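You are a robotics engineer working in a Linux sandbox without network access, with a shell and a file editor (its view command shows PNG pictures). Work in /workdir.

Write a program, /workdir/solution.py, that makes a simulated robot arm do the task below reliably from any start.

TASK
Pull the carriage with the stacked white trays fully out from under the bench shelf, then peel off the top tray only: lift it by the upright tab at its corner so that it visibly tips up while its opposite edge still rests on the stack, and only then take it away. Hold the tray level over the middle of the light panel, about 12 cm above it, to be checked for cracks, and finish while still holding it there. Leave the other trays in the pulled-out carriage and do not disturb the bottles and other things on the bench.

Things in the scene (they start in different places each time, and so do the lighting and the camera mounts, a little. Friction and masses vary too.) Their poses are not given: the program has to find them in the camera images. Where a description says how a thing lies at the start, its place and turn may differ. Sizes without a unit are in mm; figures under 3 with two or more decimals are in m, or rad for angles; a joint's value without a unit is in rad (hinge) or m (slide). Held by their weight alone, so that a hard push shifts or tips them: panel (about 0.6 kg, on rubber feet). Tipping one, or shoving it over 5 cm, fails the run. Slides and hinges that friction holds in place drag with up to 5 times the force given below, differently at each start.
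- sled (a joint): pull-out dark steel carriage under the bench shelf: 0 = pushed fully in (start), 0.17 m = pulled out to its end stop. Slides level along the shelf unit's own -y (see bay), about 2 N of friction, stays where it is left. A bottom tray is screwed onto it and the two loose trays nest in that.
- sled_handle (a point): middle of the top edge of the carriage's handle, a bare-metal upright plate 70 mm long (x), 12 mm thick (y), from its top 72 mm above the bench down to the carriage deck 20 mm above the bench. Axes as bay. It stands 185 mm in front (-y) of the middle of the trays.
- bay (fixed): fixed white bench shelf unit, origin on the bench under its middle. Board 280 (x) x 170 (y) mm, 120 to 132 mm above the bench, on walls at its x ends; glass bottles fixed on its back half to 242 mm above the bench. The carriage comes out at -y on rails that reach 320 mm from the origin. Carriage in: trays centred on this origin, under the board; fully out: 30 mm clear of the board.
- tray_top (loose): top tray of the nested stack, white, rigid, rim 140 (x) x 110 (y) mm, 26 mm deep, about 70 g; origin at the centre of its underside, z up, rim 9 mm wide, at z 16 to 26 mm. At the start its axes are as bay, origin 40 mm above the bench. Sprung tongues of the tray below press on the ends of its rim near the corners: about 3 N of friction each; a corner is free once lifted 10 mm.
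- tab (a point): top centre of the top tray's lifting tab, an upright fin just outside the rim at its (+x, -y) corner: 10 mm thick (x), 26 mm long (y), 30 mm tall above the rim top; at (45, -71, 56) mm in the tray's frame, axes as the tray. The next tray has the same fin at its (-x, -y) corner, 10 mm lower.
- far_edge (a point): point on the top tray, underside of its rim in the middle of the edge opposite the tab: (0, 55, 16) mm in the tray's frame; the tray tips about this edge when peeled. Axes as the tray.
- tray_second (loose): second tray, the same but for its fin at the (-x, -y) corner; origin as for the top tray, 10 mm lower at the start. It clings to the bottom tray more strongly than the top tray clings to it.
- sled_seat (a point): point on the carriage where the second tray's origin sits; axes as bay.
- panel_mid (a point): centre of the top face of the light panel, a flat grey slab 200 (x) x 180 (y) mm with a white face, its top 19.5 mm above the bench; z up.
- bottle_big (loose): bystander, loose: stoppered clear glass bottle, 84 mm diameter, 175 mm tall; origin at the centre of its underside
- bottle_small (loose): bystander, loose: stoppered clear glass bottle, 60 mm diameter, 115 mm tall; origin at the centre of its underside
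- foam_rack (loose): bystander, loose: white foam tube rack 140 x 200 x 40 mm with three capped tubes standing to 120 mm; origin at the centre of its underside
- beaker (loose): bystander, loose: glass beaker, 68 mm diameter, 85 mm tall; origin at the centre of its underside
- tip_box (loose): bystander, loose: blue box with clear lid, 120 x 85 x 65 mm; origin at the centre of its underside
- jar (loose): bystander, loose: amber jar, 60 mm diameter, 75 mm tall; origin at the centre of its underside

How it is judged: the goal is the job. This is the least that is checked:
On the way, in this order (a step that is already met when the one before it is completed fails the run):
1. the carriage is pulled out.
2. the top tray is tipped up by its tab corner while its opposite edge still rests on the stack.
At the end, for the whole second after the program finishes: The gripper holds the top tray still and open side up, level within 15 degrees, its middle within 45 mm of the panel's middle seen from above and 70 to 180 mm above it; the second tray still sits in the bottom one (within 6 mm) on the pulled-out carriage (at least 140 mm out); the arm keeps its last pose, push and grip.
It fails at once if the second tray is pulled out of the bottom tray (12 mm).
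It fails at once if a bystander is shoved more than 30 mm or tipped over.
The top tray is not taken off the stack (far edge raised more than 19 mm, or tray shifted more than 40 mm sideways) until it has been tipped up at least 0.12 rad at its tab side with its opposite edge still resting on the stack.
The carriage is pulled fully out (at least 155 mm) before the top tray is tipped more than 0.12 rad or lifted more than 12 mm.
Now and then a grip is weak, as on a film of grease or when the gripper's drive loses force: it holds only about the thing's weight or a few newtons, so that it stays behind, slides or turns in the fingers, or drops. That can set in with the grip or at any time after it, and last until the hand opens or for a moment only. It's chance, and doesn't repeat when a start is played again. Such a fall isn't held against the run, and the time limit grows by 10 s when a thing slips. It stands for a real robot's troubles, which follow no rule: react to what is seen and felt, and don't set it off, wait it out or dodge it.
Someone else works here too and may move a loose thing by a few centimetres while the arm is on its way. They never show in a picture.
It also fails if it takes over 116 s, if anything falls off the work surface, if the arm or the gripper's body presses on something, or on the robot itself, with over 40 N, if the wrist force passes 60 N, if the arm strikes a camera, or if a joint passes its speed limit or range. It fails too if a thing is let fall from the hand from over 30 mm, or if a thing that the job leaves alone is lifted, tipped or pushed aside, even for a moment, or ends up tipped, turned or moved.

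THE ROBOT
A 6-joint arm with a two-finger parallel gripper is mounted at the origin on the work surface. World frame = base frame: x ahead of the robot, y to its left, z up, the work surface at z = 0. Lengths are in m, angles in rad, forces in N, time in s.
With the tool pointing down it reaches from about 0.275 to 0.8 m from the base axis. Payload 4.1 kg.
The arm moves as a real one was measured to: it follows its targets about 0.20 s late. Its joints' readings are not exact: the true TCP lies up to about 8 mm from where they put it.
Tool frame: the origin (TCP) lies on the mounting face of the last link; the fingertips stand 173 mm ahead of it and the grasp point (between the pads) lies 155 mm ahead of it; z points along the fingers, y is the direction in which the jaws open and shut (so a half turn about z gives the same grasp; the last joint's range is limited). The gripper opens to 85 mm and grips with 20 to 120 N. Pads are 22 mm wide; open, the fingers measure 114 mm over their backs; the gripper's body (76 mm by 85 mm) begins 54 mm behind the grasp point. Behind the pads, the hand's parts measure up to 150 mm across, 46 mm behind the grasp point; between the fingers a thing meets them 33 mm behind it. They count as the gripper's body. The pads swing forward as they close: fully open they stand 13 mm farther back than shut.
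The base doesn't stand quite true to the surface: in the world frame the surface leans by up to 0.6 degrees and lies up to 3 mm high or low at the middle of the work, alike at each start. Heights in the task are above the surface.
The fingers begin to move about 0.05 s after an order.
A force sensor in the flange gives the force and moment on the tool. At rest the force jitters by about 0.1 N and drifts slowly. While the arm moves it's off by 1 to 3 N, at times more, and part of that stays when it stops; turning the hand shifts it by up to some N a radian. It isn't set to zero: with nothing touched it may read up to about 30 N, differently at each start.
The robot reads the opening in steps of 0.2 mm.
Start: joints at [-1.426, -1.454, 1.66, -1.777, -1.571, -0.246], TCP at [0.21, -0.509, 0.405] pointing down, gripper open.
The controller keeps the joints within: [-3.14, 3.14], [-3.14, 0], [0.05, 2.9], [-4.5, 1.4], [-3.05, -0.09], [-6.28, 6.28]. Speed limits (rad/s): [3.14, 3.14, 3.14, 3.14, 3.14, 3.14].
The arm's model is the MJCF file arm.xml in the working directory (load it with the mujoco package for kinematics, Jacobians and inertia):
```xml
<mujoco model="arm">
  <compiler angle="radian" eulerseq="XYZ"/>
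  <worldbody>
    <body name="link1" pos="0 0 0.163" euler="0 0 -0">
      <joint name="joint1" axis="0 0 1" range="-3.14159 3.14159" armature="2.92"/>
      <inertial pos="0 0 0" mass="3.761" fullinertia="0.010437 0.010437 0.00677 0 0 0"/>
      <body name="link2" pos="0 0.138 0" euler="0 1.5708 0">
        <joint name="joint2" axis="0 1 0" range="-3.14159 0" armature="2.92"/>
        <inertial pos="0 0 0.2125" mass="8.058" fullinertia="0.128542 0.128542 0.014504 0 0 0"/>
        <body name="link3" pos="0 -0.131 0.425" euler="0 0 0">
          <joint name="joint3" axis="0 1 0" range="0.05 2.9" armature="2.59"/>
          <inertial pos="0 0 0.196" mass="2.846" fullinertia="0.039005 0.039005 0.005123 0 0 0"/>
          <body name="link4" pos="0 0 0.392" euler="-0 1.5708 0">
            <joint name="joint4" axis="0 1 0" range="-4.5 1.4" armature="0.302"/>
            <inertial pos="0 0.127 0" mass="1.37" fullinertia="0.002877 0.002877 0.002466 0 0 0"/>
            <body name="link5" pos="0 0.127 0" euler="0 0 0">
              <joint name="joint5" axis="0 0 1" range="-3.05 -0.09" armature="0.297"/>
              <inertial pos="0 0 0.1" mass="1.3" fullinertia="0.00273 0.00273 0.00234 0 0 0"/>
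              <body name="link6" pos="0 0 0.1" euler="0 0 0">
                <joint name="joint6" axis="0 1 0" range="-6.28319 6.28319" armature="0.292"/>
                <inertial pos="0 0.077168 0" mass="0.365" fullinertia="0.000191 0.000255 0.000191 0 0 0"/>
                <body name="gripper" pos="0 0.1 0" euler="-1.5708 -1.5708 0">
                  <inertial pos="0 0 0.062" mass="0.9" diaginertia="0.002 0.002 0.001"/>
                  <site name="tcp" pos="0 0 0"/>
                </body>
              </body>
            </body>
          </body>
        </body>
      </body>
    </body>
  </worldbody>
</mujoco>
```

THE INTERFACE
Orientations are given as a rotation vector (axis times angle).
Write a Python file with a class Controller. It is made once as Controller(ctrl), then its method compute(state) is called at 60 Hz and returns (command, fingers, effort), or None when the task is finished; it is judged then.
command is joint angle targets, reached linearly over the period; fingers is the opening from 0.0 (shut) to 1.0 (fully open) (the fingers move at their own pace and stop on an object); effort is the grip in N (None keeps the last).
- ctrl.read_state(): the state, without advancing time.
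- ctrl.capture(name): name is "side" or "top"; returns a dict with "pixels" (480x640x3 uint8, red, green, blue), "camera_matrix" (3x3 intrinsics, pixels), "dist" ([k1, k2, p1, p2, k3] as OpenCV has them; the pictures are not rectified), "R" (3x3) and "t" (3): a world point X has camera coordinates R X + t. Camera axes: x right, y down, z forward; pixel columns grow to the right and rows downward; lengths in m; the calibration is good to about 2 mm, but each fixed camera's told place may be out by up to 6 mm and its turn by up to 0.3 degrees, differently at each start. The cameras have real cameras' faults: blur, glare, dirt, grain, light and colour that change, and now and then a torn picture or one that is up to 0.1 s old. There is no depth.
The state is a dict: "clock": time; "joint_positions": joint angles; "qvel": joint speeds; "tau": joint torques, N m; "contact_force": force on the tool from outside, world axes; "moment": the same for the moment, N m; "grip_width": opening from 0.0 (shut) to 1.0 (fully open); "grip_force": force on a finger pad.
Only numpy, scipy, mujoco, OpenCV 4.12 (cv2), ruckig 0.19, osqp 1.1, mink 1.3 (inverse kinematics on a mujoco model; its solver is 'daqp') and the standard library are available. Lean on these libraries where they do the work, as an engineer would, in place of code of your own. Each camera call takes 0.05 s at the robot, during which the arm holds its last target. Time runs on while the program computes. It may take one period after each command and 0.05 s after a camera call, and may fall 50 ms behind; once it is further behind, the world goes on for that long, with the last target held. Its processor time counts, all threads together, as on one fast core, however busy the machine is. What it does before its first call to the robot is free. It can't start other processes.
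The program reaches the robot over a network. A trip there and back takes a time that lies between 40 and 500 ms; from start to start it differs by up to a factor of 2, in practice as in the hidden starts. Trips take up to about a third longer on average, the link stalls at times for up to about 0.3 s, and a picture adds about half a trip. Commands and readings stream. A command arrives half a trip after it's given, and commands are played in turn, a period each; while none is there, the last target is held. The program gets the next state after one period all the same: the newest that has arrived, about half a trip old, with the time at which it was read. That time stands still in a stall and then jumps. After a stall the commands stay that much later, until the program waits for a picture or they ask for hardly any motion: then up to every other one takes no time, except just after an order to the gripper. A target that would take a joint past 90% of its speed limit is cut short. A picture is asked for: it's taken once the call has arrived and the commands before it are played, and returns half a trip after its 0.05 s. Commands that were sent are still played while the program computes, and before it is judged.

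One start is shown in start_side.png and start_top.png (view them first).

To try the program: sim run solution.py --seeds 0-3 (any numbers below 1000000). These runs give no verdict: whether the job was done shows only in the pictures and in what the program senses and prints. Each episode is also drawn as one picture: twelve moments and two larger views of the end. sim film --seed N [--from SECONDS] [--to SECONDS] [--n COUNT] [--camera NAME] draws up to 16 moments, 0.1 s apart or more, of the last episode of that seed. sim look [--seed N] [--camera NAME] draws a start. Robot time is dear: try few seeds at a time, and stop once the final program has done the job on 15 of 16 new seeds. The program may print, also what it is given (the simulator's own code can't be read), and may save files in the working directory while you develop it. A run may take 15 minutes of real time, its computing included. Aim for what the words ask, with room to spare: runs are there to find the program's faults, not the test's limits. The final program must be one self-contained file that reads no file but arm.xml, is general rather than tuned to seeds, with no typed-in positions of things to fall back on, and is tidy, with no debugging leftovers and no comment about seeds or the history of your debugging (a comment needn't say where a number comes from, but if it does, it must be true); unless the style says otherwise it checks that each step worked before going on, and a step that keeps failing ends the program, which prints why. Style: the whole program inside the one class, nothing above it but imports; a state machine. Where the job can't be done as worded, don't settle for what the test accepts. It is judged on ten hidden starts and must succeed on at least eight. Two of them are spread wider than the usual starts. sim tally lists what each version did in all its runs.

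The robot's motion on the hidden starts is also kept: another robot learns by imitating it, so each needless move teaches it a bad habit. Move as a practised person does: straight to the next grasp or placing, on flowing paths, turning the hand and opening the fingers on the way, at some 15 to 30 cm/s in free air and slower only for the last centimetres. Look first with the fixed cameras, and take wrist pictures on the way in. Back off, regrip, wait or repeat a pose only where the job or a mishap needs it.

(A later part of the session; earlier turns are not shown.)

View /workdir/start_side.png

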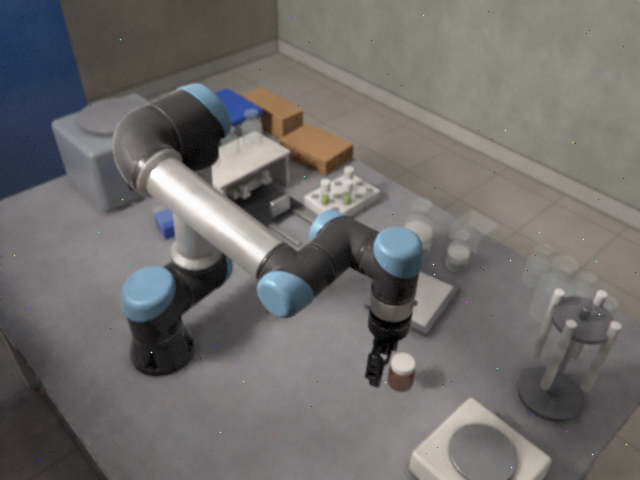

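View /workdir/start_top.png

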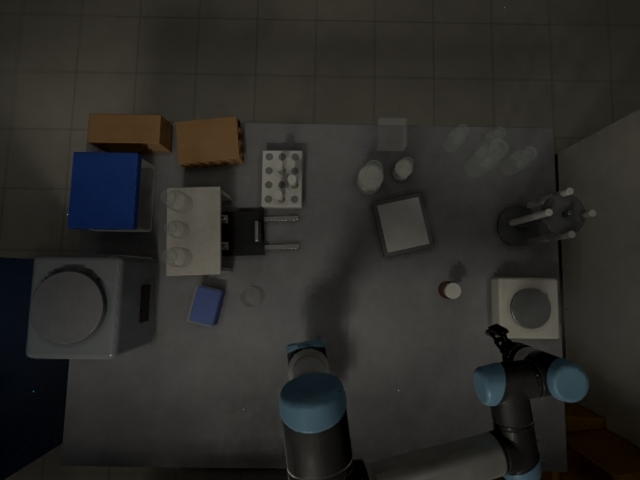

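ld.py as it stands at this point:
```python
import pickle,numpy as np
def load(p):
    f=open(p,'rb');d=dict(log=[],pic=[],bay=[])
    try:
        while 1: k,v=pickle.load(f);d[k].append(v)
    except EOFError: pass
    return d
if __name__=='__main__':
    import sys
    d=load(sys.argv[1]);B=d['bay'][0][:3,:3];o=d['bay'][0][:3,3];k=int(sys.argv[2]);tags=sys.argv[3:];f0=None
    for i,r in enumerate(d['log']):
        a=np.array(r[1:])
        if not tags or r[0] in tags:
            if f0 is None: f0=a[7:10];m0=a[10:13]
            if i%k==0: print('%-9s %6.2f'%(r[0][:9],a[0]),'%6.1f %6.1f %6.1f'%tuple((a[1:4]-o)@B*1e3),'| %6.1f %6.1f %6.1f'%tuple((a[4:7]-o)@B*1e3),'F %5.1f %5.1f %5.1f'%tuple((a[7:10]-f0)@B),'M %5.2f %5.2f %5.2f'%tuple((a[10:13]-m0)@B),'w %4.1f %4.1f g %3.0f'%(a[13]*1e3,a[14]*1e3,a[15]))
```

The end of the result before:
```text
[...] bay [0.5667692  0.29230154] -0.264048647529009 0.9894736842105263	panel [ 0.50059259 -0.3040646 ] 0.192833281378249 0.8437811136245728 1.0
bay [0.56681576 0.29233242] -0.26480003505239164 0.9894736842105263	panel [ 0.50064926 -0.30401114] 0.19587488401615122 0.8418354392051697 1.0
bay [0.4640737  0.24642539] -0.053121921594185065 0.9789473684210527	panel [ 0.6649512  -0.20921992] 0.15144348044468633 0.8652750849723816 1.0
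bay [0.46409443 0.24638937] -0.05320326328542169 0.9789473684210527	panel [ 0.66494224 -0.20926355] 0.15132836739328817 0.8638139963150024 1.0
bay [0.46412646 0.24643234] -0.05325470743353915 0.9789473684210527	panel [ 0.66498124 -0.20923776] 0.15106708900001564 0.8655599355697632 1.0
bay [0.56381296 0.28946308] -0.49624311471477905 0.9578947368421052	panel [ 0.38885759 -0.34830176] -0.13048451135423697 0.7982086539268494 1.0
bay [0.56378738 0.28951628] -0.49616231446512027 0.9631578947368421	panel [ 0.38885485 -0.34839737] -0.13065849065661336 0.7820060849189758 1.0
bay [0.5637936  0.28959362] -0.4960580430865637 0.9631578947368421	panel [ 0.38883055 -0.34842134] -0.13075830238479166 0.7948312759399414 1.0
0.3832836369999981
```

```bash
cd /workdir; cat solution.py dbg_tail.py > dev.py; sim run dev.py --seeds 4-7 | grep -v drawn
```

```text
seed 4: ran (26.27 s, 0.05 s of it while the program computed)
  peaks (forces smoothed over 0.04 s; joint_speed as a share of its limit): {'wrist_N': 27.3, 'joint_speed': 0.56}
  printed:
    bay [0.53004415 0.31020572] -0.37688791568352276 0.9473684210526315
    panel [ 0.66350644 -0.17215462] 0.1689872677281918 0.8802897930145264 1.0
    /workdir/data/r_53_31.pkl
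    stop -0.35105750878220143 -0.3533258639631381
    tab 0.007046062646370023 0.011843266978922717
    panel [ 0.66330818 -0.17215728] 0.1687178841205884 0.8747830390930176 1.0
    look@0.0 reach_handle@0.0 take_handle@5.3 pull@7.1 reach_tab@11.4 take_tab@14.2 peel@16.9 carry@18.8 inspect@22.6 finished@24.3
seed 5: ran (25.31 s, 0.1 s of it while the program computed)
  peaks (forces smoothed over 0.04 s; joint_speed as a share of its limit): {'wrist_N': 24.41, 'joint_speed': 0.52}
  printed:
    bay [0.47311103 0.42233675] 0.12663505987607743 0.9421052631578948
    panel [ 0.57000538 -0.30395463] 0.2808712216247097 0.8826791644096375 1.0
    /workdir/data/r_47_42.pkl
    stop -0.3510575087822014 -0.35303361460856403
    tab 0.004855869437939112 0.011518793911007026
    panel [ 0.57001272 -0.30407419] 0.28009048358735483 0.8777029514312744 1.0
    look@0.0 reach_handle@0.0 take_handle@5.3 pull@6.9 reach_tab@11.1 take_tab@13.8 peel@16.3 carry@18.0 inspect@22.3 finished@23.5
seed 6: ran (20.5 s, 0.07 s of it while the program computed)
  peaks (forces smoothed over 0.04 s; joint_speed as a share of its limit): {'wrist_N': 30.59, 'joint_speed': 0.55}
  printed:
    bay [0.48147517 0.2996719 ] -0.3754804394122907 0.9894736842105263
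    panel [ 0.56059347 -0.31924455] 0.2888376724109099 0.8581387996673584 1.0
    /workdir/data/r_48_30.pkl
    stop -0.3492729069086651 -0.3518710027141785
    tab 0.0056264929742388765 0.011518793911007026
    panel [ 0.5604936  -0.31920106] 0.28981737977598104 0.8685144186019897 1.0
    look@0.0 reach_handle@0.0 take_handle@5.1 pull@6.7 reach_tab@11.0 take_tab@13.8 peel@16.9 finished@18.7
seed 7: ran (22.23 s, 0.13 s of it while the program computed)
  peaks (forces smoothed over 0.04 s; joint_speed as a share of its limit): {'wrist_N': 30.99, 'joint_speed': 0.56}
  printed:
    bay [0.47479173 0.26349799] -0.18058165723985833 0.9789473684210527
    panel [ 0.4201779  -0.27745178] -0.031521109808332975 0.8859193325042725 1.0
    /workdir/data/r_47_26.pkl
    stop -0.35138198185011715 -0.353603385676328
    tab 0.00274679449648712 0.0107076112412178
    panel [ 0.42017061 -0.27744481] -0.03157467749530329 0.8905991911888123 1.0
    look@0.0 reach_handle@0.0 take_handle@4.5 pull@6.0 reach_tab@9.7 take_tab@12.5 peel@14.6 carry@16.2 inspect@19.7 finished@20.6
4 run
```

```bash
cd /workdir; python ld.py data/r_48_30.pkl 5 take_tab peel; echo; python ld.py data/r_53_31.pkl 6 pull take_tab peel carry; sim film --seed 6 --from 15 --to 20.5 --n 12
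```

```text
take_tab   13.90   45.0 -237.9   94.0 |   44.9 -238.0   94.7 F   0.2  -0.0   0.0 M -0.01 -0.02 -0.01 w 44.0 46.1 g   0
take_tab   13.98   45.0 -237.9   94.0 |   45.0 -237.9   94.3 F   0.0   0.2  -0.4 M -0.01 -0.02 -0.01 w 41.5 46.1 g   0
take_tab   14.03   45.0 -237.9   94.0 |   45.0 -237.9   94.2 F   0.2   0.1  -0.5 M -0.02 -0.01 -0.01 w 39.0 46.1 g   0
take_tab   14.08   45.0 -237.9   94.0 |   45.0 -237.9   94.1 F   0.1  -0.1  -0.4 M -0.01 -0.02 -0.01 w 36.5 46.1 g   0
take_tab   14.17   45.0 -237.9   94.0 |   45.0 -237.9   94.0 F   0.1   0.0  -0.1 M -0.01 -0.02 -0.01 w 34.0 46.1 g   0
take_tab   14.32   45.0 -237.9   94.0 |   45.0 -237.9   94.0 F   0.0   0.3  -0.3 M -0.01 -0.02 -0.01 w 31.5 46.1 g   0
take_tab   14.43   45.0 -237.9   94.0 |   45.0 -237.9   94.0 F  -0.0   0.1  -0.2 M -0.01 -0.02 -0.01 w 29.0 46.1 g   0
take_tab   14.52   45.0 -237.9   94.0 |   45.0 -237.9   94.0 F   0.2   0.2  -0.3 M -0.02 -0.02 -0.01 w 26.5 44.8 g   0
take_tab   14.59   45.0 -237.9   94.0 |   45.0 -237.9   94.0 F   0.2   0.4  -0.2 M -0.01 -0.02 -0.02 w 24.0 42.3 g   0
take_tab   14.59   45.0 -237.9   94.0 |   45.0 -237.9   94.0 F   0.2   0.4  -0.2 M -0.01 -0.02 -0.02 w 21.5 42.3 g   0
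take_tab   14.59   45.0 -237.9   94.0 |   45.0 -237.9   94.0 F   0.2   0.4  -0.2 M -0.01 -0.02 -0.02 w 19.0 42.3 g   0
take_tab   14.84   45.0 -237.9   94.0 |   45.0 -237.9   94.0 F   0.1   0.2  -0.4 M -0.00 -0.02 -0.01 w 16.5 34.9 g   0
take_tab   14.93   45.0 -237.9   94.0 |   45.0 -237.9   94.0 F   0.2   0.1  -0.4 M -0.01 -0.01 -0.01 w 14.0 32.4 g   0
take_tab   14.97   45.0 -237.9   94.0 |   45.0 -237.9   94.0 F   0.1   0.4  -0.2 M -0.00 -0.02 -0.02 w 11.5 31.5 g   0
take_tab   15.05   45.0 -237.9   94.0 |   45.0 -237.9   94.0 F   0.2   0.0  -0.2 M -0.01 -0.02 -0.02 w  9.0 31.5 g   0
take_tab   15.18   45.0 -237.9   94.0 |   45.0 -237.8   94.0 F   0.0   0.1  -0.3 M -0.01 -0.01 -0.01 w  6.5 29.7 g   0
take_tab   15.26   45.0 -237.9   94.0 |   45.0 -237.9   94.0 F   0.3   0.2  -0.2 M -0.01 -0.02 -0.01 w  4.0 27.3 g   0
take_tab   15.34   45.0 -237.9   94.0 |   45.0 -237.9   94.0 F   0.2   0.2  -0.2 M -0.01 -0.02 -0.02 w  1.5 24.7 g   0
take_tab   15.43   45.0 -237.9   94.0 |   45.0 -237.9   94.0 F   0.2   0.2  -0.2 M -0.00 -0.02 -0.02 w  0.0 22.2 g   0
take_tab   15.53   46.0 -237.9   94.0 |   45.1 -237.9   94.1 F   1.0   0.1   0.4 M -0.02 -0.25 -0.02 w  0.0 19.3 g   0
take_tab   15.60   47.7 -237.9   94.0 |   45.2 -237.9   94.1 F   1.6   0.1   0.3 M -0.02 -0.41 -0.01 w  0.0 16.9 g   1
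take_tab   15.64   49.3 -237.9   94.0 |   45.2 -237.9   94.1 F   1.1   0.0   0.5 M -0.00 -0.36 -0.01 w  0.0 15.7 g   1
take_tab   15.72   50.6 -237.9   94.0 |   45.5 -238.0   94.3 F   5.9  -1.4  -0.2 M -0.56 -1.55 -0.06 w  0.0 13.3 g   3
peel       16.86   50.6 -237.9   94.0 |   50.5 -237.9   94.0 F  -0.4   0.3  -0.4 M -0.02  0.11 -0.05 w  0.0 10.5 g   1
peel       16.92   50.6 -237.8   94.1 |   50.5 -237.9   94.0 F  -0.3   0.2  -0.5 M -0.03  0.11 -0.04 w  0.0 10.5 g   1
peel       17.00   50.6 -237.7   94.5 |   50.6 -237.9   94.0 F  -0.4   0.2  -0.5 M -0.03  0.11 -0.04 w  0.0 10.5 g   1
peel       17.02   50.6 -237.4   95.5 |   50.6 -237.9   94.0 F  -0.4   0.1  -0.6 M -0.03  0.12 -0.04 w  0.0 10.5 g   1
peel       17.05   50.6 -236.8   97.4 |   50.5 -237.9   94.0 F  -0.4   0.3  -0.4 M -0.03  0.12 -0.05 w  0.0 10.5 g   1
peel       17.27   50.6 -235.9  100.0 |   50.6 -237.9   94.0 F  -0.3   0.2  -0.5 M -0.02  0.12 -0.04 w  0.0 10.5 g   1
peel       17.35   50.6 -234.7  103.2 |   50.6 -237.9   94.0 F  -0.4   0.3  -0.7 M -0.03  0.12 -0.04 w  0.0 10.5 g   1
peel       17.43   50.6 -233.3  106.7 |   50.6 -237.9   94.0 F  -0.4   0.4  -0.6 M -0.03  0.12 -0.05 w  0.0 10.5 g   1
peel       17.52   50.6 -231.8  110.2 |   50.6 -237.9   94.0 F  -0.6   0.2  -0.6 M -0.03  0.12 -0.04 w  0.0 10.5 g   1
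peel       17.60   50.6 -230.2  113.6 |   50.5 -237.8   94.0 F  -0.5   0.2  -0.9 M  0.00  0.11 -0.05 w  0.0 10.5 g   1
peel       17.66   50.6 -228.5  117.0 |   50.5 -237.8   94.0 F  -0.5   0.3  -1.1 M -0.01  0.10 -0.05 w  0.0 10.5 g   1
peel       17.73   50.6 -226.8  120.2 |   50.5 -237.8   94.3 F  -0.3   0.3  -1.1 M -0.02  0.11 -0.04 w  0.0 10.5 g   1
peel       17.86   50.6 -225.2  123.0 |   50.5 -237.4   95.6 F  -0.0   0.3  -1.2 M -0.01  0.09 -0.05 w  0.0 10.5 g   1
peel       17.94   50.6 -223.9  125.1 |   50.5 -236.9   97.2 F  -0.7  -0.0  -1.4 M  0.02  0.12 -0.06 w  0.0 10.4 g   1
peel       18.02   50.6 -223.0  126.4 |   50.5 -236.1   99.6 F  -1.1  -0.2  -1.6 M  0.02  0.14 -0.05 w  0.0 10.4 g   1
peel       18.11   50.6 -222.6  127.1 |   50.5 -235.0  102.4 F  -0.6  -0.5  -1.7 M  0.09  0.13 -0.07 w  0.0 10.4 g   1
peel       18.17   50.6 -222.5  127.3 |   50.5 -234.1  104.6 F  -0.7  -1.0  -1.1 M  0.12  0.16 -0.07 w  0.0 10.2 g   1
peel       18.25   50.6 -222.5  127.3 |   50.5 -232.7  107.9 F  -0.7  -0.7  -1.4 M  0.18  0.17 -0.10 w  0.0 10.2 g   1
peel       18.35   50.6 -222.5  127.3 |   50.5 -230.9  111.9 F  -0.8  -0.8  -1.1 M  0.23  0.18 -0.10 w  0.0 10.1 g   1
peel       18.43   50.6 -222.5  127.3 |   50.5 -229.2  115.3 F  -0.0  -0.2  -1.7 M  0.28  0.06 -0.10 w  0.0  9.9 g   1
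peel       18.44   50.6 -222.5  127.3 |   50.5 -229.1  115.6 F   0.1  -0.4  -1.6 M  0.28  0.05 -0.09 w  0.0  9.7 g   1
peel       18.48   50.6 -222.5  127.3 |   50.6 -228.2  117.2 F   0.2  -0.7  -1.4 M  0.31  0.04 -0.08 w  0.0  9.2 g   1
peel       18.57   50.6 -222.5  127.3 |   50.6 -226.6  120.3 F   0.2   0.1  -1.8 M  0.37  0.01 -0.09 w  0.0  0.2 g   0

pull        7.17   -0.0 -197.2   60.0 |    0.2 -196.5   60.4 F   0.0   0.2   0.1 M  0.00 -0.01 -0.00 w 13.5 13.6 g   2
pull        7.28   -0.0 -198.8   60.0 |    0.3 -196.5   60.4 F  -0.0   0.0   0.2 M -0.00 -0.01 -0.01 w 13.5 13.5 g   2
pull        7.38   -0.0 -203.6   60.0 |    0.3 -196.5   60.4 F   0.1   0.1  -0.1 M  0.00 -0.01  0.00 w 13.5 13.5 g   2
pull        7.48   -0.0 -212.7   60.0 |    0.3 -196.5   60.4 F   0.1  -0.1   0.3 M  0.00 -0.01 -0.00 w 13.5 13.5 g   2
pull        7.60   -0.0 -226.0   60.0 |    0.2 -196.5   60.4 F   0.2   0.2   0.1 M -0.00 -0.01 -0.00 w 13.5 13.5 g   2
pull        7.70   -0.0 -241.8   60.0 |    0.3 -196.5   60.4 F   0.2   0.1   0.1 M -0.00 -0.01 -0.01 w 13.5 13.5 g   2
pull        7.74   -0.0 -258.6   60.0 |    0.2 -196.5   60.4 F   0.2   0.1  -0.0 M  0.01 -0.01  0.00 w 13.5 13.5 g   2
pull        7.84   -0.0 -275.4   60.0 |    0.3 -196.6   60.4 F   0.6   0.5  -0.3 M  0.05 -0.10 -0.01 w 13.5 13.5 g   2
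pull        8.00    0.0 -292.3   60.0 |    0.3 -198.6   60.4 F   0.4   2.2  -1.0 M  0.22 -0.22 -0.02 w 13.5 13.5 g   3
pull        8.05   -0.0 -309.0   60.0 |    0.2 -200.3   60.3 F   0.8   1.5  -1.1 M  0.16 -0.22 -0.02 w 13.5 13.5 g   3
pull        8.12   -0.0 -324.5   60.0 |    0.3 -203.9   60.4 F   0.7   1.6  -2.1 M  0.28 -0.22 -0.02 w 13.5 13.5 g   3
pull        8.29   -0.0 -337.2   60.0 |    0.4 -218.4   60.4 F   0.4   1.3  -0.8 M  0.14 -0.23 -0.00 w 13.5 13.5 g   3
pull        8.39    0.0 -345.5   60.0 |    0.5 -228.4   60.4 F   0.3   2.7  -2.2 M  0.35 -0.37 -0.01 w 13.5 13.6 g   3
pull        8.47   -0.0 -349.7   60.0 |    0.6 -239.4   60.4 F   0.3   2.2  -1.5 M  0.30 -0.33 -0.01 w 13.5 13.6 g   3
pull        8.59   -0.0 -351.0   60.0 |    0.7 -257.3   60.4 F   0.8   1.0  -2.0 M  0.25 -0.34 -0.01 w 13.5 13.6 g   3
pull        8.69   -0.0 -351.1   60.0 |    0.8 -273.7   60.4 F   1.9   2.1  -1.4 M  0.22 -0.43 -0.02 w 13.5 13.6 g   3
pull        8.80   -0.0 -351.1   60.0 |    0.9 -291.7   60.5 F   2.5   1.4  -0.6 M  0.07 -0.56 -0.02 w 13.5 13.5 g   3
pull        8.90   -0.0 -351.1   60.0 |    0.9 -306.9   60.5 F   3.5   2.5  -1.1 M  0.14 -0.90 -0.03 w 13.5 13.5 g   3
pull        9.00   -0.0 -351.1   60.0 |    1.0 -321.1   60.5 F   4.7   1.3  -2.2 M  0.07 -1.15 -0.04 w 13.5 13.5 g   3
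pull        9.10   -0.0 -351.1   60.0 |    0.8 -333.1   60.5 F   4.2   0.6  -0.8 M -0.05 -1.00 -0.04 w 13.5 13.5 g   2
pull        9.20   -0.0 -351.1   60.0 |    0.7 -341.7   60.4 F   3.0   0.6  -1.6 M -0.11 -0.97 -0.04 w 13.5 13.5 g   2
pull        9.31   -0.0 -351.1   60.0 |    0.6 -347.1   60.4 F   3.3   0.0  -1.9 M -0.14 -0.93 -0.03 w 13.5 13.5 g   2
pull        9.41    0.0 -351.3   60.0 |    0.6 -349.3   60.4 F   3.3   0.7  -2.1 M -0.10 -0.96 -0.04 w 13.5 13.5 g   2
pull        9.50    0.0 -351.7   60.0 |    0.5 -350.2   60.4 F   3.6   0.4  -2.0 M -0.08 -0.97 -0.04 w 13.5 13.5 g   2
pull        9.60    0.0 -352.1   60.0 |    0.5 -350.5   60.4 F   3.7   0.5  -2.1 M -0.08 -0.99 -0.04 w 13.5 13.5 g   2
pull        9.68    0.0 -352.5   60.0 |    0.5 -350.6   60.3 F   4.0   0.6  -2.0 M -0.07 -1.01 -0.04 w 13.5 13.5 g   2
pull        9.78    0.0 -352.9   60.0 |    0.5 -350.7   60.4 F   4.1   0.4  -2.2 M -0.07 -1.02 -0.04 w 13.5 13.5 g   2
pull        9.91    0.0 -353.3   60.0 |    0.5 -350.7   60.4 F   4.1   0.4  -2.3 M -0.07 -1.02 -0.04 w 13.5 13.5 g   2
pull        9.98    0.0 -353.3   60.0 |    0.5 -350.7   60.4 F   4.3   0.3  -2.2 M -0.07 -1.03 -0.05 w 13.5 13.5 g   2
pull       10.08    0.0 -353.4   60.0 |    0.5 -350.8   60.4 F   3.8   0.8  -2.3 M -0.06 -1.02 -0.04 w 13.5 13.5 g   2
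pull       10.19    0.0 -353.7   60.0 |    0.5 -351.1   60.4 F   3.8   0.7  -2.2 M -0.07 -1.02 -0.04 w 13.5 13.5 g   2
pull       10.29    0.0 -354.0   60.0 |    0.5 -351.5   60.4 F   3.6   0.5  -2.0 M -0.07 -1.02 -0.04 w 13.5 13.5 g   2
pull       10.40    0.0 -354.4   60.0 |    0.5 -351.9   60.4 F   3.6   0.7  -2.0 M -0.08 -1.01 -0.04 w 13.5 13.5 g   2
pull       10.50    0.0 -354.7   60.0 |    0.5 -352.1   60.4 F   3.5   0.2  -2.0 M -0.07 -1.01 -0.04 w 13.5 13.5 g   2
pull       10.56    0.0 -354.8   60.0 |    0.5 -352.3   60.4 F   3.9   0.5  -2.2 M -0.06 -1.01 -0.04 w 13.5 13.5 g   2
pull       10.66    0.0 -355.1   60.0 |    0.5 -352.6   60.3 F   3.7   0.6  -2.1 M -0.07 -1.01 -0.05 w 13.5 13.5 g   2
pull       10.78    0.0 -355.5   60.0 |    0.5 -352.9   60.4 F   3.5   0.4  -2.4 M -0.06 -1.01 -0.04 w 13.5 13.5 g   2
pull       10.85    0.0 -355.7   60.0 |    0.5 -353.1   60.4 F   3.4   0.8  -2.3 M -0.06 -1.01 -0.04 w 13.5 13.5 g   2
pull       10.87    0.0 -355.7   60.0 |    0.5 -353.2   60.4 F   3.2   0.6  -2.0 M -0.06 -1.02 -0.04 w 13.5 13.5 g   2
pull       10.97    0.0 -356.1   60.0 |    0.5 -353.5   60.4 F   3.7   0.9  -2.0 M -0.05 -1.01 -0.05 w 13.5 13.5 g   2
pull       11.18    0.0 -356.5   60.0 |    0.5 -354.0   60.4 F   4.0   3.5  -2.4 M  0.58 -1.11 -0.06 w 13.5 13.6 g   4
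pull       11.29    0.0 -356.7   60.0 |    0.5 -354.1   60.4 F   4.3   6.4  -2.8 M  1.26 -1.23 -0.08 w 13.5 13.6 g   5
take_tab   14.19   45.0 -239.3   94.0 |   44.9 -239.5   95.3 F  -6.0  -0.4  -4.0 M -1.21  0.25  0.21 w 45.5 46.1 g   0
take_tab   14.29   45.0 -239.3   94.0 |   45.0 -239.4   94.5 F  -6.2  -0.6  -4.4 M -1.20  0.25  0.21 w 42.5 46.1 g   0
take_tab   14.38   45.0 -239.3   94.0 |   45.0 -239.3   94.2 F  -6.3  -0.3  -4.0 M -1.21  0.25  0.21 w 39.5 46.1 g   0
take_tab   14.47   45.0 -239.3   94.0 |   45.0 -239.3   94.1 F  -6.1  -0.4  -3.8 M -1.20  0.25  0.21 w 36.5 46.1 g   0
take_tab   14.58   45.0 -239.3   94.0 |   45.0 -239.3   94.0 F  -6.1  -0.1  -3.9 M -1.20  0.25  0.21 w 33.5 46.1 g   0
take_tab   14.68   45.0 -239.3   94.0 |   45.0 -239.3   94.0 F  -6.2  -0.1  -3.9 M -1.19  0.25  0.21 w 30.5 46.1 g   0
take_tab   14.76   45.0 -239.3   94.0 |   45.0 -239.3   94.0 F  -6.1  -0.4  -3.8 M -1.20  0.26  0.21 w 27.5 46.1 g   0
take_tab   14.86   45.0 -239.3   94.0 |   45.0 -239.3   94.0 F  -6.3  -0.3  -3.9 M -1.20  0.25  0.21 w 24.5 44.5 g   0
take_tab   15.00   45.0 -239.3   94.0 |   45.0 -239.3   94.0 F  -6.2  -0.3  -4.0 M -1.20  0.25  0.21 w 21.5 40.7 g   0
take_tab   15.09   45.0 -239.3   94.0 |   45.0 -239.3   94.0 F  -6.1  -0.6  -3.9 M -1.20  0.25  0.21 w 18.5 38.0 g   0
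take_tab   15.19   45.0 -239.3   94.0 |   45.0 -239.3   94.0 F  -6.1  -0.4  -4.1 M -1.20  0.25  0.21 w 15.5 34.9 g   0
take_tab   15.28   45.0 -239.3   94.0 |   45.0 -239.3   94.0 F  -6.0  -0.3  -3.8 M -1.20  0.25  0.21 w 12.5 32.3 g   0
take_tab   15.38   45.0 -239.3   94.0 |   45.0 -239.4   94.0 F  -6.1  -0.3  -3.8 M -1.21  0.25  0.21 w  9.5 29.2 g   0
take_tab   15.51   45.0 -239.3   94.0 |   45.0 -239.3   94.0 F  -6.1  -0.4  -4.1 M -1.20  0.25  0.21 w  6.5 25.5 g   0
take_tab   15.60   46.0 -239.3   94.0 |   45.0 -239.3   94.0 F  -5.8  -0.3  -3.3 M -1.21  0.13  0.21 w  3.5 22.7 g   0
take_tab   15.70   48.0 -239.3   94.0 |   45.2 -239.3   94.1 F  -5.1  -0.5  -3.0 M -1.25 -0.10  0.21 w  0.5 19.8 g   1
take_tab   15.80   50.0 -239.3   94.0 |   45.3 -239.4   94.2 F  -1.7  -1.7  -3.6 M -1.58 -1.00  0.21 w  0.0 16.7 g   2
take_tab   15.90   52.0 -239.3   94.0 |   45.6 -239.5   94.3 F  -0.6  -2.5  -3.3 M -1.72 -1.28  0.17 w  0.0 13.8 g   3
take_tab   15.97   52.0 -239.3   94.0 |   45.7 -239.5   94.4 F  -0.5  -2.6  -3.4 M -1.76 -1.37  0.17 w  0.0 11.8 g   3
peel       16.96   52.0 -239.3   94.0 |   52.2 -239.2   94.5 F  -9.3  -1.4   3.5 M -1.21  0.73  0.22 w  0.0  7.8 g  99
peel       17.12   52.0 -239.2   94.5 |   52.3 -239.2   94.5 F  -9.4  -1.5   3.3 M -1.20  0.73  0.22 w  0.0  7.8 g  99
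peel       17.18   52.0 -238.8   95.8 |   52.3 -239.2   94.4 F  -9.3  -1.4   3.2 M -1.20  0.74  0.22 w  0.0  7.8 g  99
peel       17.27   52.0 -237.9   98.4 |   52.3 -239.2   94.4 F  -9.3  -1.6   3.4 M -1.20  0.74  0.22 w  0.0  7.8 g  99
peel       17.40   52.0 -236.7  101.9 |   52.3 -239.2   94.4 F  -9.3  -1.3   3.5 M -1.21  0.75  0.22 w  0.0  7.8 g  99
peel       17.50   52.0 -235.1  106.0 |   52.3 -239.2   94.4 F  -9.2  -1.4   3.2 M -1.22  0.75  0.22 w  0.0  7.8 g  99
peel       17.58   52.0 -233.3  110.2 |   52.3 -239.2   94.5 F  -9.3  -1.2   3.3 M -1.22  0.75  0.22 w  0.0  7.8 g  99
peel       17.72   52.0 -231.3  114.3 |   52.2 -239.1   94.5 F  -8.7  -0.6   2.2 M -1.03  0.63  0.20 w  0.0  7.8 g  99
peel       17.82   52.0 -229.2  118.3 |   52.2 -239.1   94.6 F  -6.4   0.3  -2.5 M -0.79  0.12  0.20 w  0.0  7.8 g  99
peel       17.92   52.0 -227.2  121.9 |   52.1 -238.9   95.4 F  -6.4   0.3  -4.3 M -0.74  0.01  0.21 w  0.0  7.8 g  98
peel       18.02   52.0 -225.6  124.7 |   52.1 -238.3   97.2 F  -6.0   0.2  -4.4 M -0.76 -0.03  0.21 w  0.0  7.8 g  98
peel       18.12   52.0 -224.5  126.4 |   52.1 -237.2  100.2 F  -5.2   0.2  -3.7 M -0.76 -0.01  0.22 w  0.0  7.8 g  98
peel       18.20   52.0 -224.0  127.2 |   52.1 -236.2  102.9 F  -5.9  -1.1  -4.1 M -0.78  0.01  0.22 w  0.0  7.8 g  98
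peel       18.27   52.0 -223.9  127.3 |   52.1 -235.1  105.7 F  -6.6  -0.7  -4.1 M -0.82  0.16  0.20 w  0.0  7.8 g  99
peel       18.38   52.0 -223.9  127.3 |   52.1 -233.2  110.1 F  -6.5  -0.5  -2.8 M -0.68  0.22  0.20 w  0.0  7.8 g  99
peel       18.48   52.0 -223.9  127.3 |   52.1 -231.2  114.2 F  -6.8   0.3  -2.5 M -0.61  0.26  0.19 w  0.0  7.8 g  99
peel       18.56   52.0 -223.9  127.3 |   52.1 -229.7  117.1 F  -7.7  -0.4  -2.1 M -0.59  0.29  0.18 w  0.0  7.8 g  99
peel       18.66   52.0 -223.9  127.3 |   52.1 -227.8  120.5 F  -7.6   0.1  -2.5 M -0.52  0.32  0.15 w  0.0  7.8 g  99
peel       18.77   52.0 -223.9  127.3 |   52.1 -226.1  123.5 F  -7.1   0.7  -2.0 M -0.43  0.34  0.13 w  0.0  7.8 g  99
carry      18.87   52.0 -223.9  127.5 |   52.1 -224.9  125.5 F  -6.9   0.5  -2.3 M -0.38  0.35  0.12 w  0.0  7.8 g  99
carry      18.90   52.0 -223.9  128.7 |   52.1 -224.6  125.9 F  -6.9  -0.1  -2.1 M -0.39  0.34  0.11 w  0.0  7.8 g  99
carry      18.99   52.0 -223.9  131.8 |   52.1 -224.1  126.8 F  -6.7   0.6  -2.3 M -0.32  0.34  0.10 w  0.0  7.8 g  99
carry      19.19   52.1 -223.9  137.4 |   52.1 -223.8  127.3 F  -6.8   1.1  -3.1 M -0.21  0.32  0.10 w  0.0  7.8 g  99
carry      19.32   52.1 -224.0  145.5 |   52.1 -223.7  127.4 F  -6.6   1.1  -3.1 M -0.15  0.26  0.09 w  0.0  7.8 g  99
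carry      19.43   52.5 -224.3  156.1 |   52.1 -223.7  127.4 F  -6.7   1.3  -3.2 M -0.14  0.26  0.09 w  0.0  7.8 g  99
carry      19.52   53.6 -225.2  169.2 |   52.1 -223.7  127.5 F  -6.5   1.4  -3.5 M -0.06  0.23  0.08 w  0.0  7.8 g  99
carry      19.62   56.8 -227.9  184.1 |   52.0 -223.7  127.7 F  -6.5   2.3  -4.2 M  0.02  0.26  0.04 w  0.0  7.8 g  99
carry      19.72   64.8 -234.6  198.8 |   52.0 -223.7  128.3 F  -6.7   1.3  -5.2 M -0.25  0.25  0.01 w  0.0  7.8 g  98
carry      19.82   78.1 -245.7  209.7 |   51.9 -223.9  130.3 F  -6.8   0.2  -6.4 M -0.64  0.20  0.02 w  0.0  7.8 g  98
carry      19.93   94.9 -259.8  217.0 |   51.9 -224.0  134.4 F  -6.7   0.4  -6.0 M -0.78  0.48  0.11 w  0.0  7.8 g  98
carry      20.01  113.9 -275.7  221.8 |   52.0 -224.0  139.8 F  -5.1  -0.1  -5.8 M -0.68  0.23  0.04 w  0.0  7.8 g  98
carry      20.11  134.2 -292.7  225.1 |   52.3 -224.1  148.3 F  -6.1   0.9  -5.6 M -0.68  0.25  0.04 w  0.0  7.8 g  98
carry      20.19  154.8 -309.9  227.4 |   52.8 -224.5  157.2 F  -6.1  -0.1  -5.0 M -0.71  0.26  0.05 w  0.0  7.8 g  98
carry      20.29  175.4 -327.2  228.9 |   54.6 -225.9  170.0 F  -6.0   0.0  -4.7 M -0.72  0.28  0.05 w  0.0  7.8 g  98
carry      20.42  196.1 -344.6  229.8 |   60.8 -230.9  187.5 F  -6.2   0.6  -4.8 M -0.75  0.32  0.06 w  0.0  7.8 g  98
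carry      20.52  216.8 -361.9  230.0 |   71.5 -239.6  201.0 F  -6.6   0.0  -4.5 M -0.84  0.33  0.08 w  0.0  7.8 g  98
carry      20.62  237.3 -379.1  229.6 |   85.5 -251.2  210.4 F  -6.8   0.1  -4.1 M -0.90  0.31  0.11 w  0.0  7.8 g  98
carry      20.70  257.1 -395.7  228.5 |   98.0 -261.5  215.6 F  -6.6  -0.5  -4.9 M -0.96  0.28  0.13 w  0.0  7.8 g  98
carry      20.80  275.4 -411.0  226.8 |  116.5 -276.9  220.8 F  -6.4  -0.9  -3.8 M -1.02  0.26  0.15 w  0.0  7.8 g  98
carry      20.88  291.8 -424.7  224.5 |  132.6 -290.3  223.9 F  -5.7  -1.2  -4.4 M -1.22  0.09  0.18 w  0.0  7.8 g  98
carry      20.98  306.1 -436.7  221.6 |  149.0 -304.3  226.2 F  -6.4  -0.0  -5.1 M -1.09  0.28  0.17 w  0.0  7.8 g  98
carry      21.09  318.4 -447.0  218.1 |  168.4 -320.4  228.1 F  -7.1   0.2  -4.3 M -1.13  0.29  0.19 w  0.0  7.8 g  98
carry      21.18  328.6 -455.6  214.1 |  184.7 -334.0  229.1 F  -6.8   0.3  -4.5 M -1.18  0.24  0.20 w  0.0  7.8 g  98
carry      21.26  336.6 -462.3  209.4 |  201.5 -348.0  229.7 F  -7.6   0.4  -4.7 M -1.21  0.24  0.20 w  0.0  7.8 g  98
carry      21.35  342.3 -467.0  204.4 |  220.3 -363.8  229.9 F  -6.4   0.3  -4.8 M -1.24  0.23  0.21 w  0.0  7.8 g  98
carry      21.41  345.3 -469.5  199.3 |  232.1 -373.7  229.7 F  -5.9  -0.1  -4.7 M -1.24  0.21  0.20 w  0.0  7.8 g  98
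carry      21.51  346.3 -470.3  195.6 |  251.8 -390.2  228.8 F  -8.4  -0.3  -4.6 M -1.27  0.23  0.23 w  0.0  7.8 g  98
carry      21.72  346.4 -470.5  193.9 |  288.1 -420.9  224.8 F  -6.7  -1.2  -4.8 M -1.28  0.19  0.22 w  0.0  7.8 g  98
carry      21.82  346.4 -470.5  193.5 |  302.7 -433.3  222.0 F  -6.6  -0.5  -4.9 M -1.28  0.19  0.22 w  0.0  7.8 g  98
carry      21.92  346.4 -470.5  193.5 |  315.2 -444.0  218.6 F  -6.6  -1.0  -4.2 M -1.29  0.18  0.21 w  0.0  7.8 g  98
carry      22.02  346.4 -470.5  193.5 |  325.7 -452.9  214.6 F  -6.1   0.9  -4.1 M -1.27  0.19  0.21 w  0.0  7.8 g  98
carry      22.11  346.4 -470.5  193.5 |  333.4 -459.5  210.4 F  -6.3  -0.5  -4.4 M -1.29  0.19  0.21 w  0.0  7.8 g  98
carry      22.21  346.4 -470.5  193.5 |  339.2 -464.4  206.1 F  -5.6  -0.0  -5.2 M -1.27  0.19  0.21 w  0.0  7.8 g  98
carry      22.31  346.4 -470.5  193.5 |  342.9 -467.5  201.9 F  -5.9   0.1  -5.3 M -1.27  0.21  0.21 w  0.0  7.8 g  98
carry      22.40  346.4 -470.5  193.5 |  344.8 -469.2  198.3 F  -5.8  -0.2  -4.2 M -1.26  0.20  0.21 w  0.0  7.8 g  98
carry      22.50  346.4 -470.5  193.5 |  345.8 -470.0  195.6 F  -6.3  -0.4  -4.8 M -1.27  0.22  0.22 w  0.0  7.8 g  98
picture: /workdir/pics/part_0_6.png
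```

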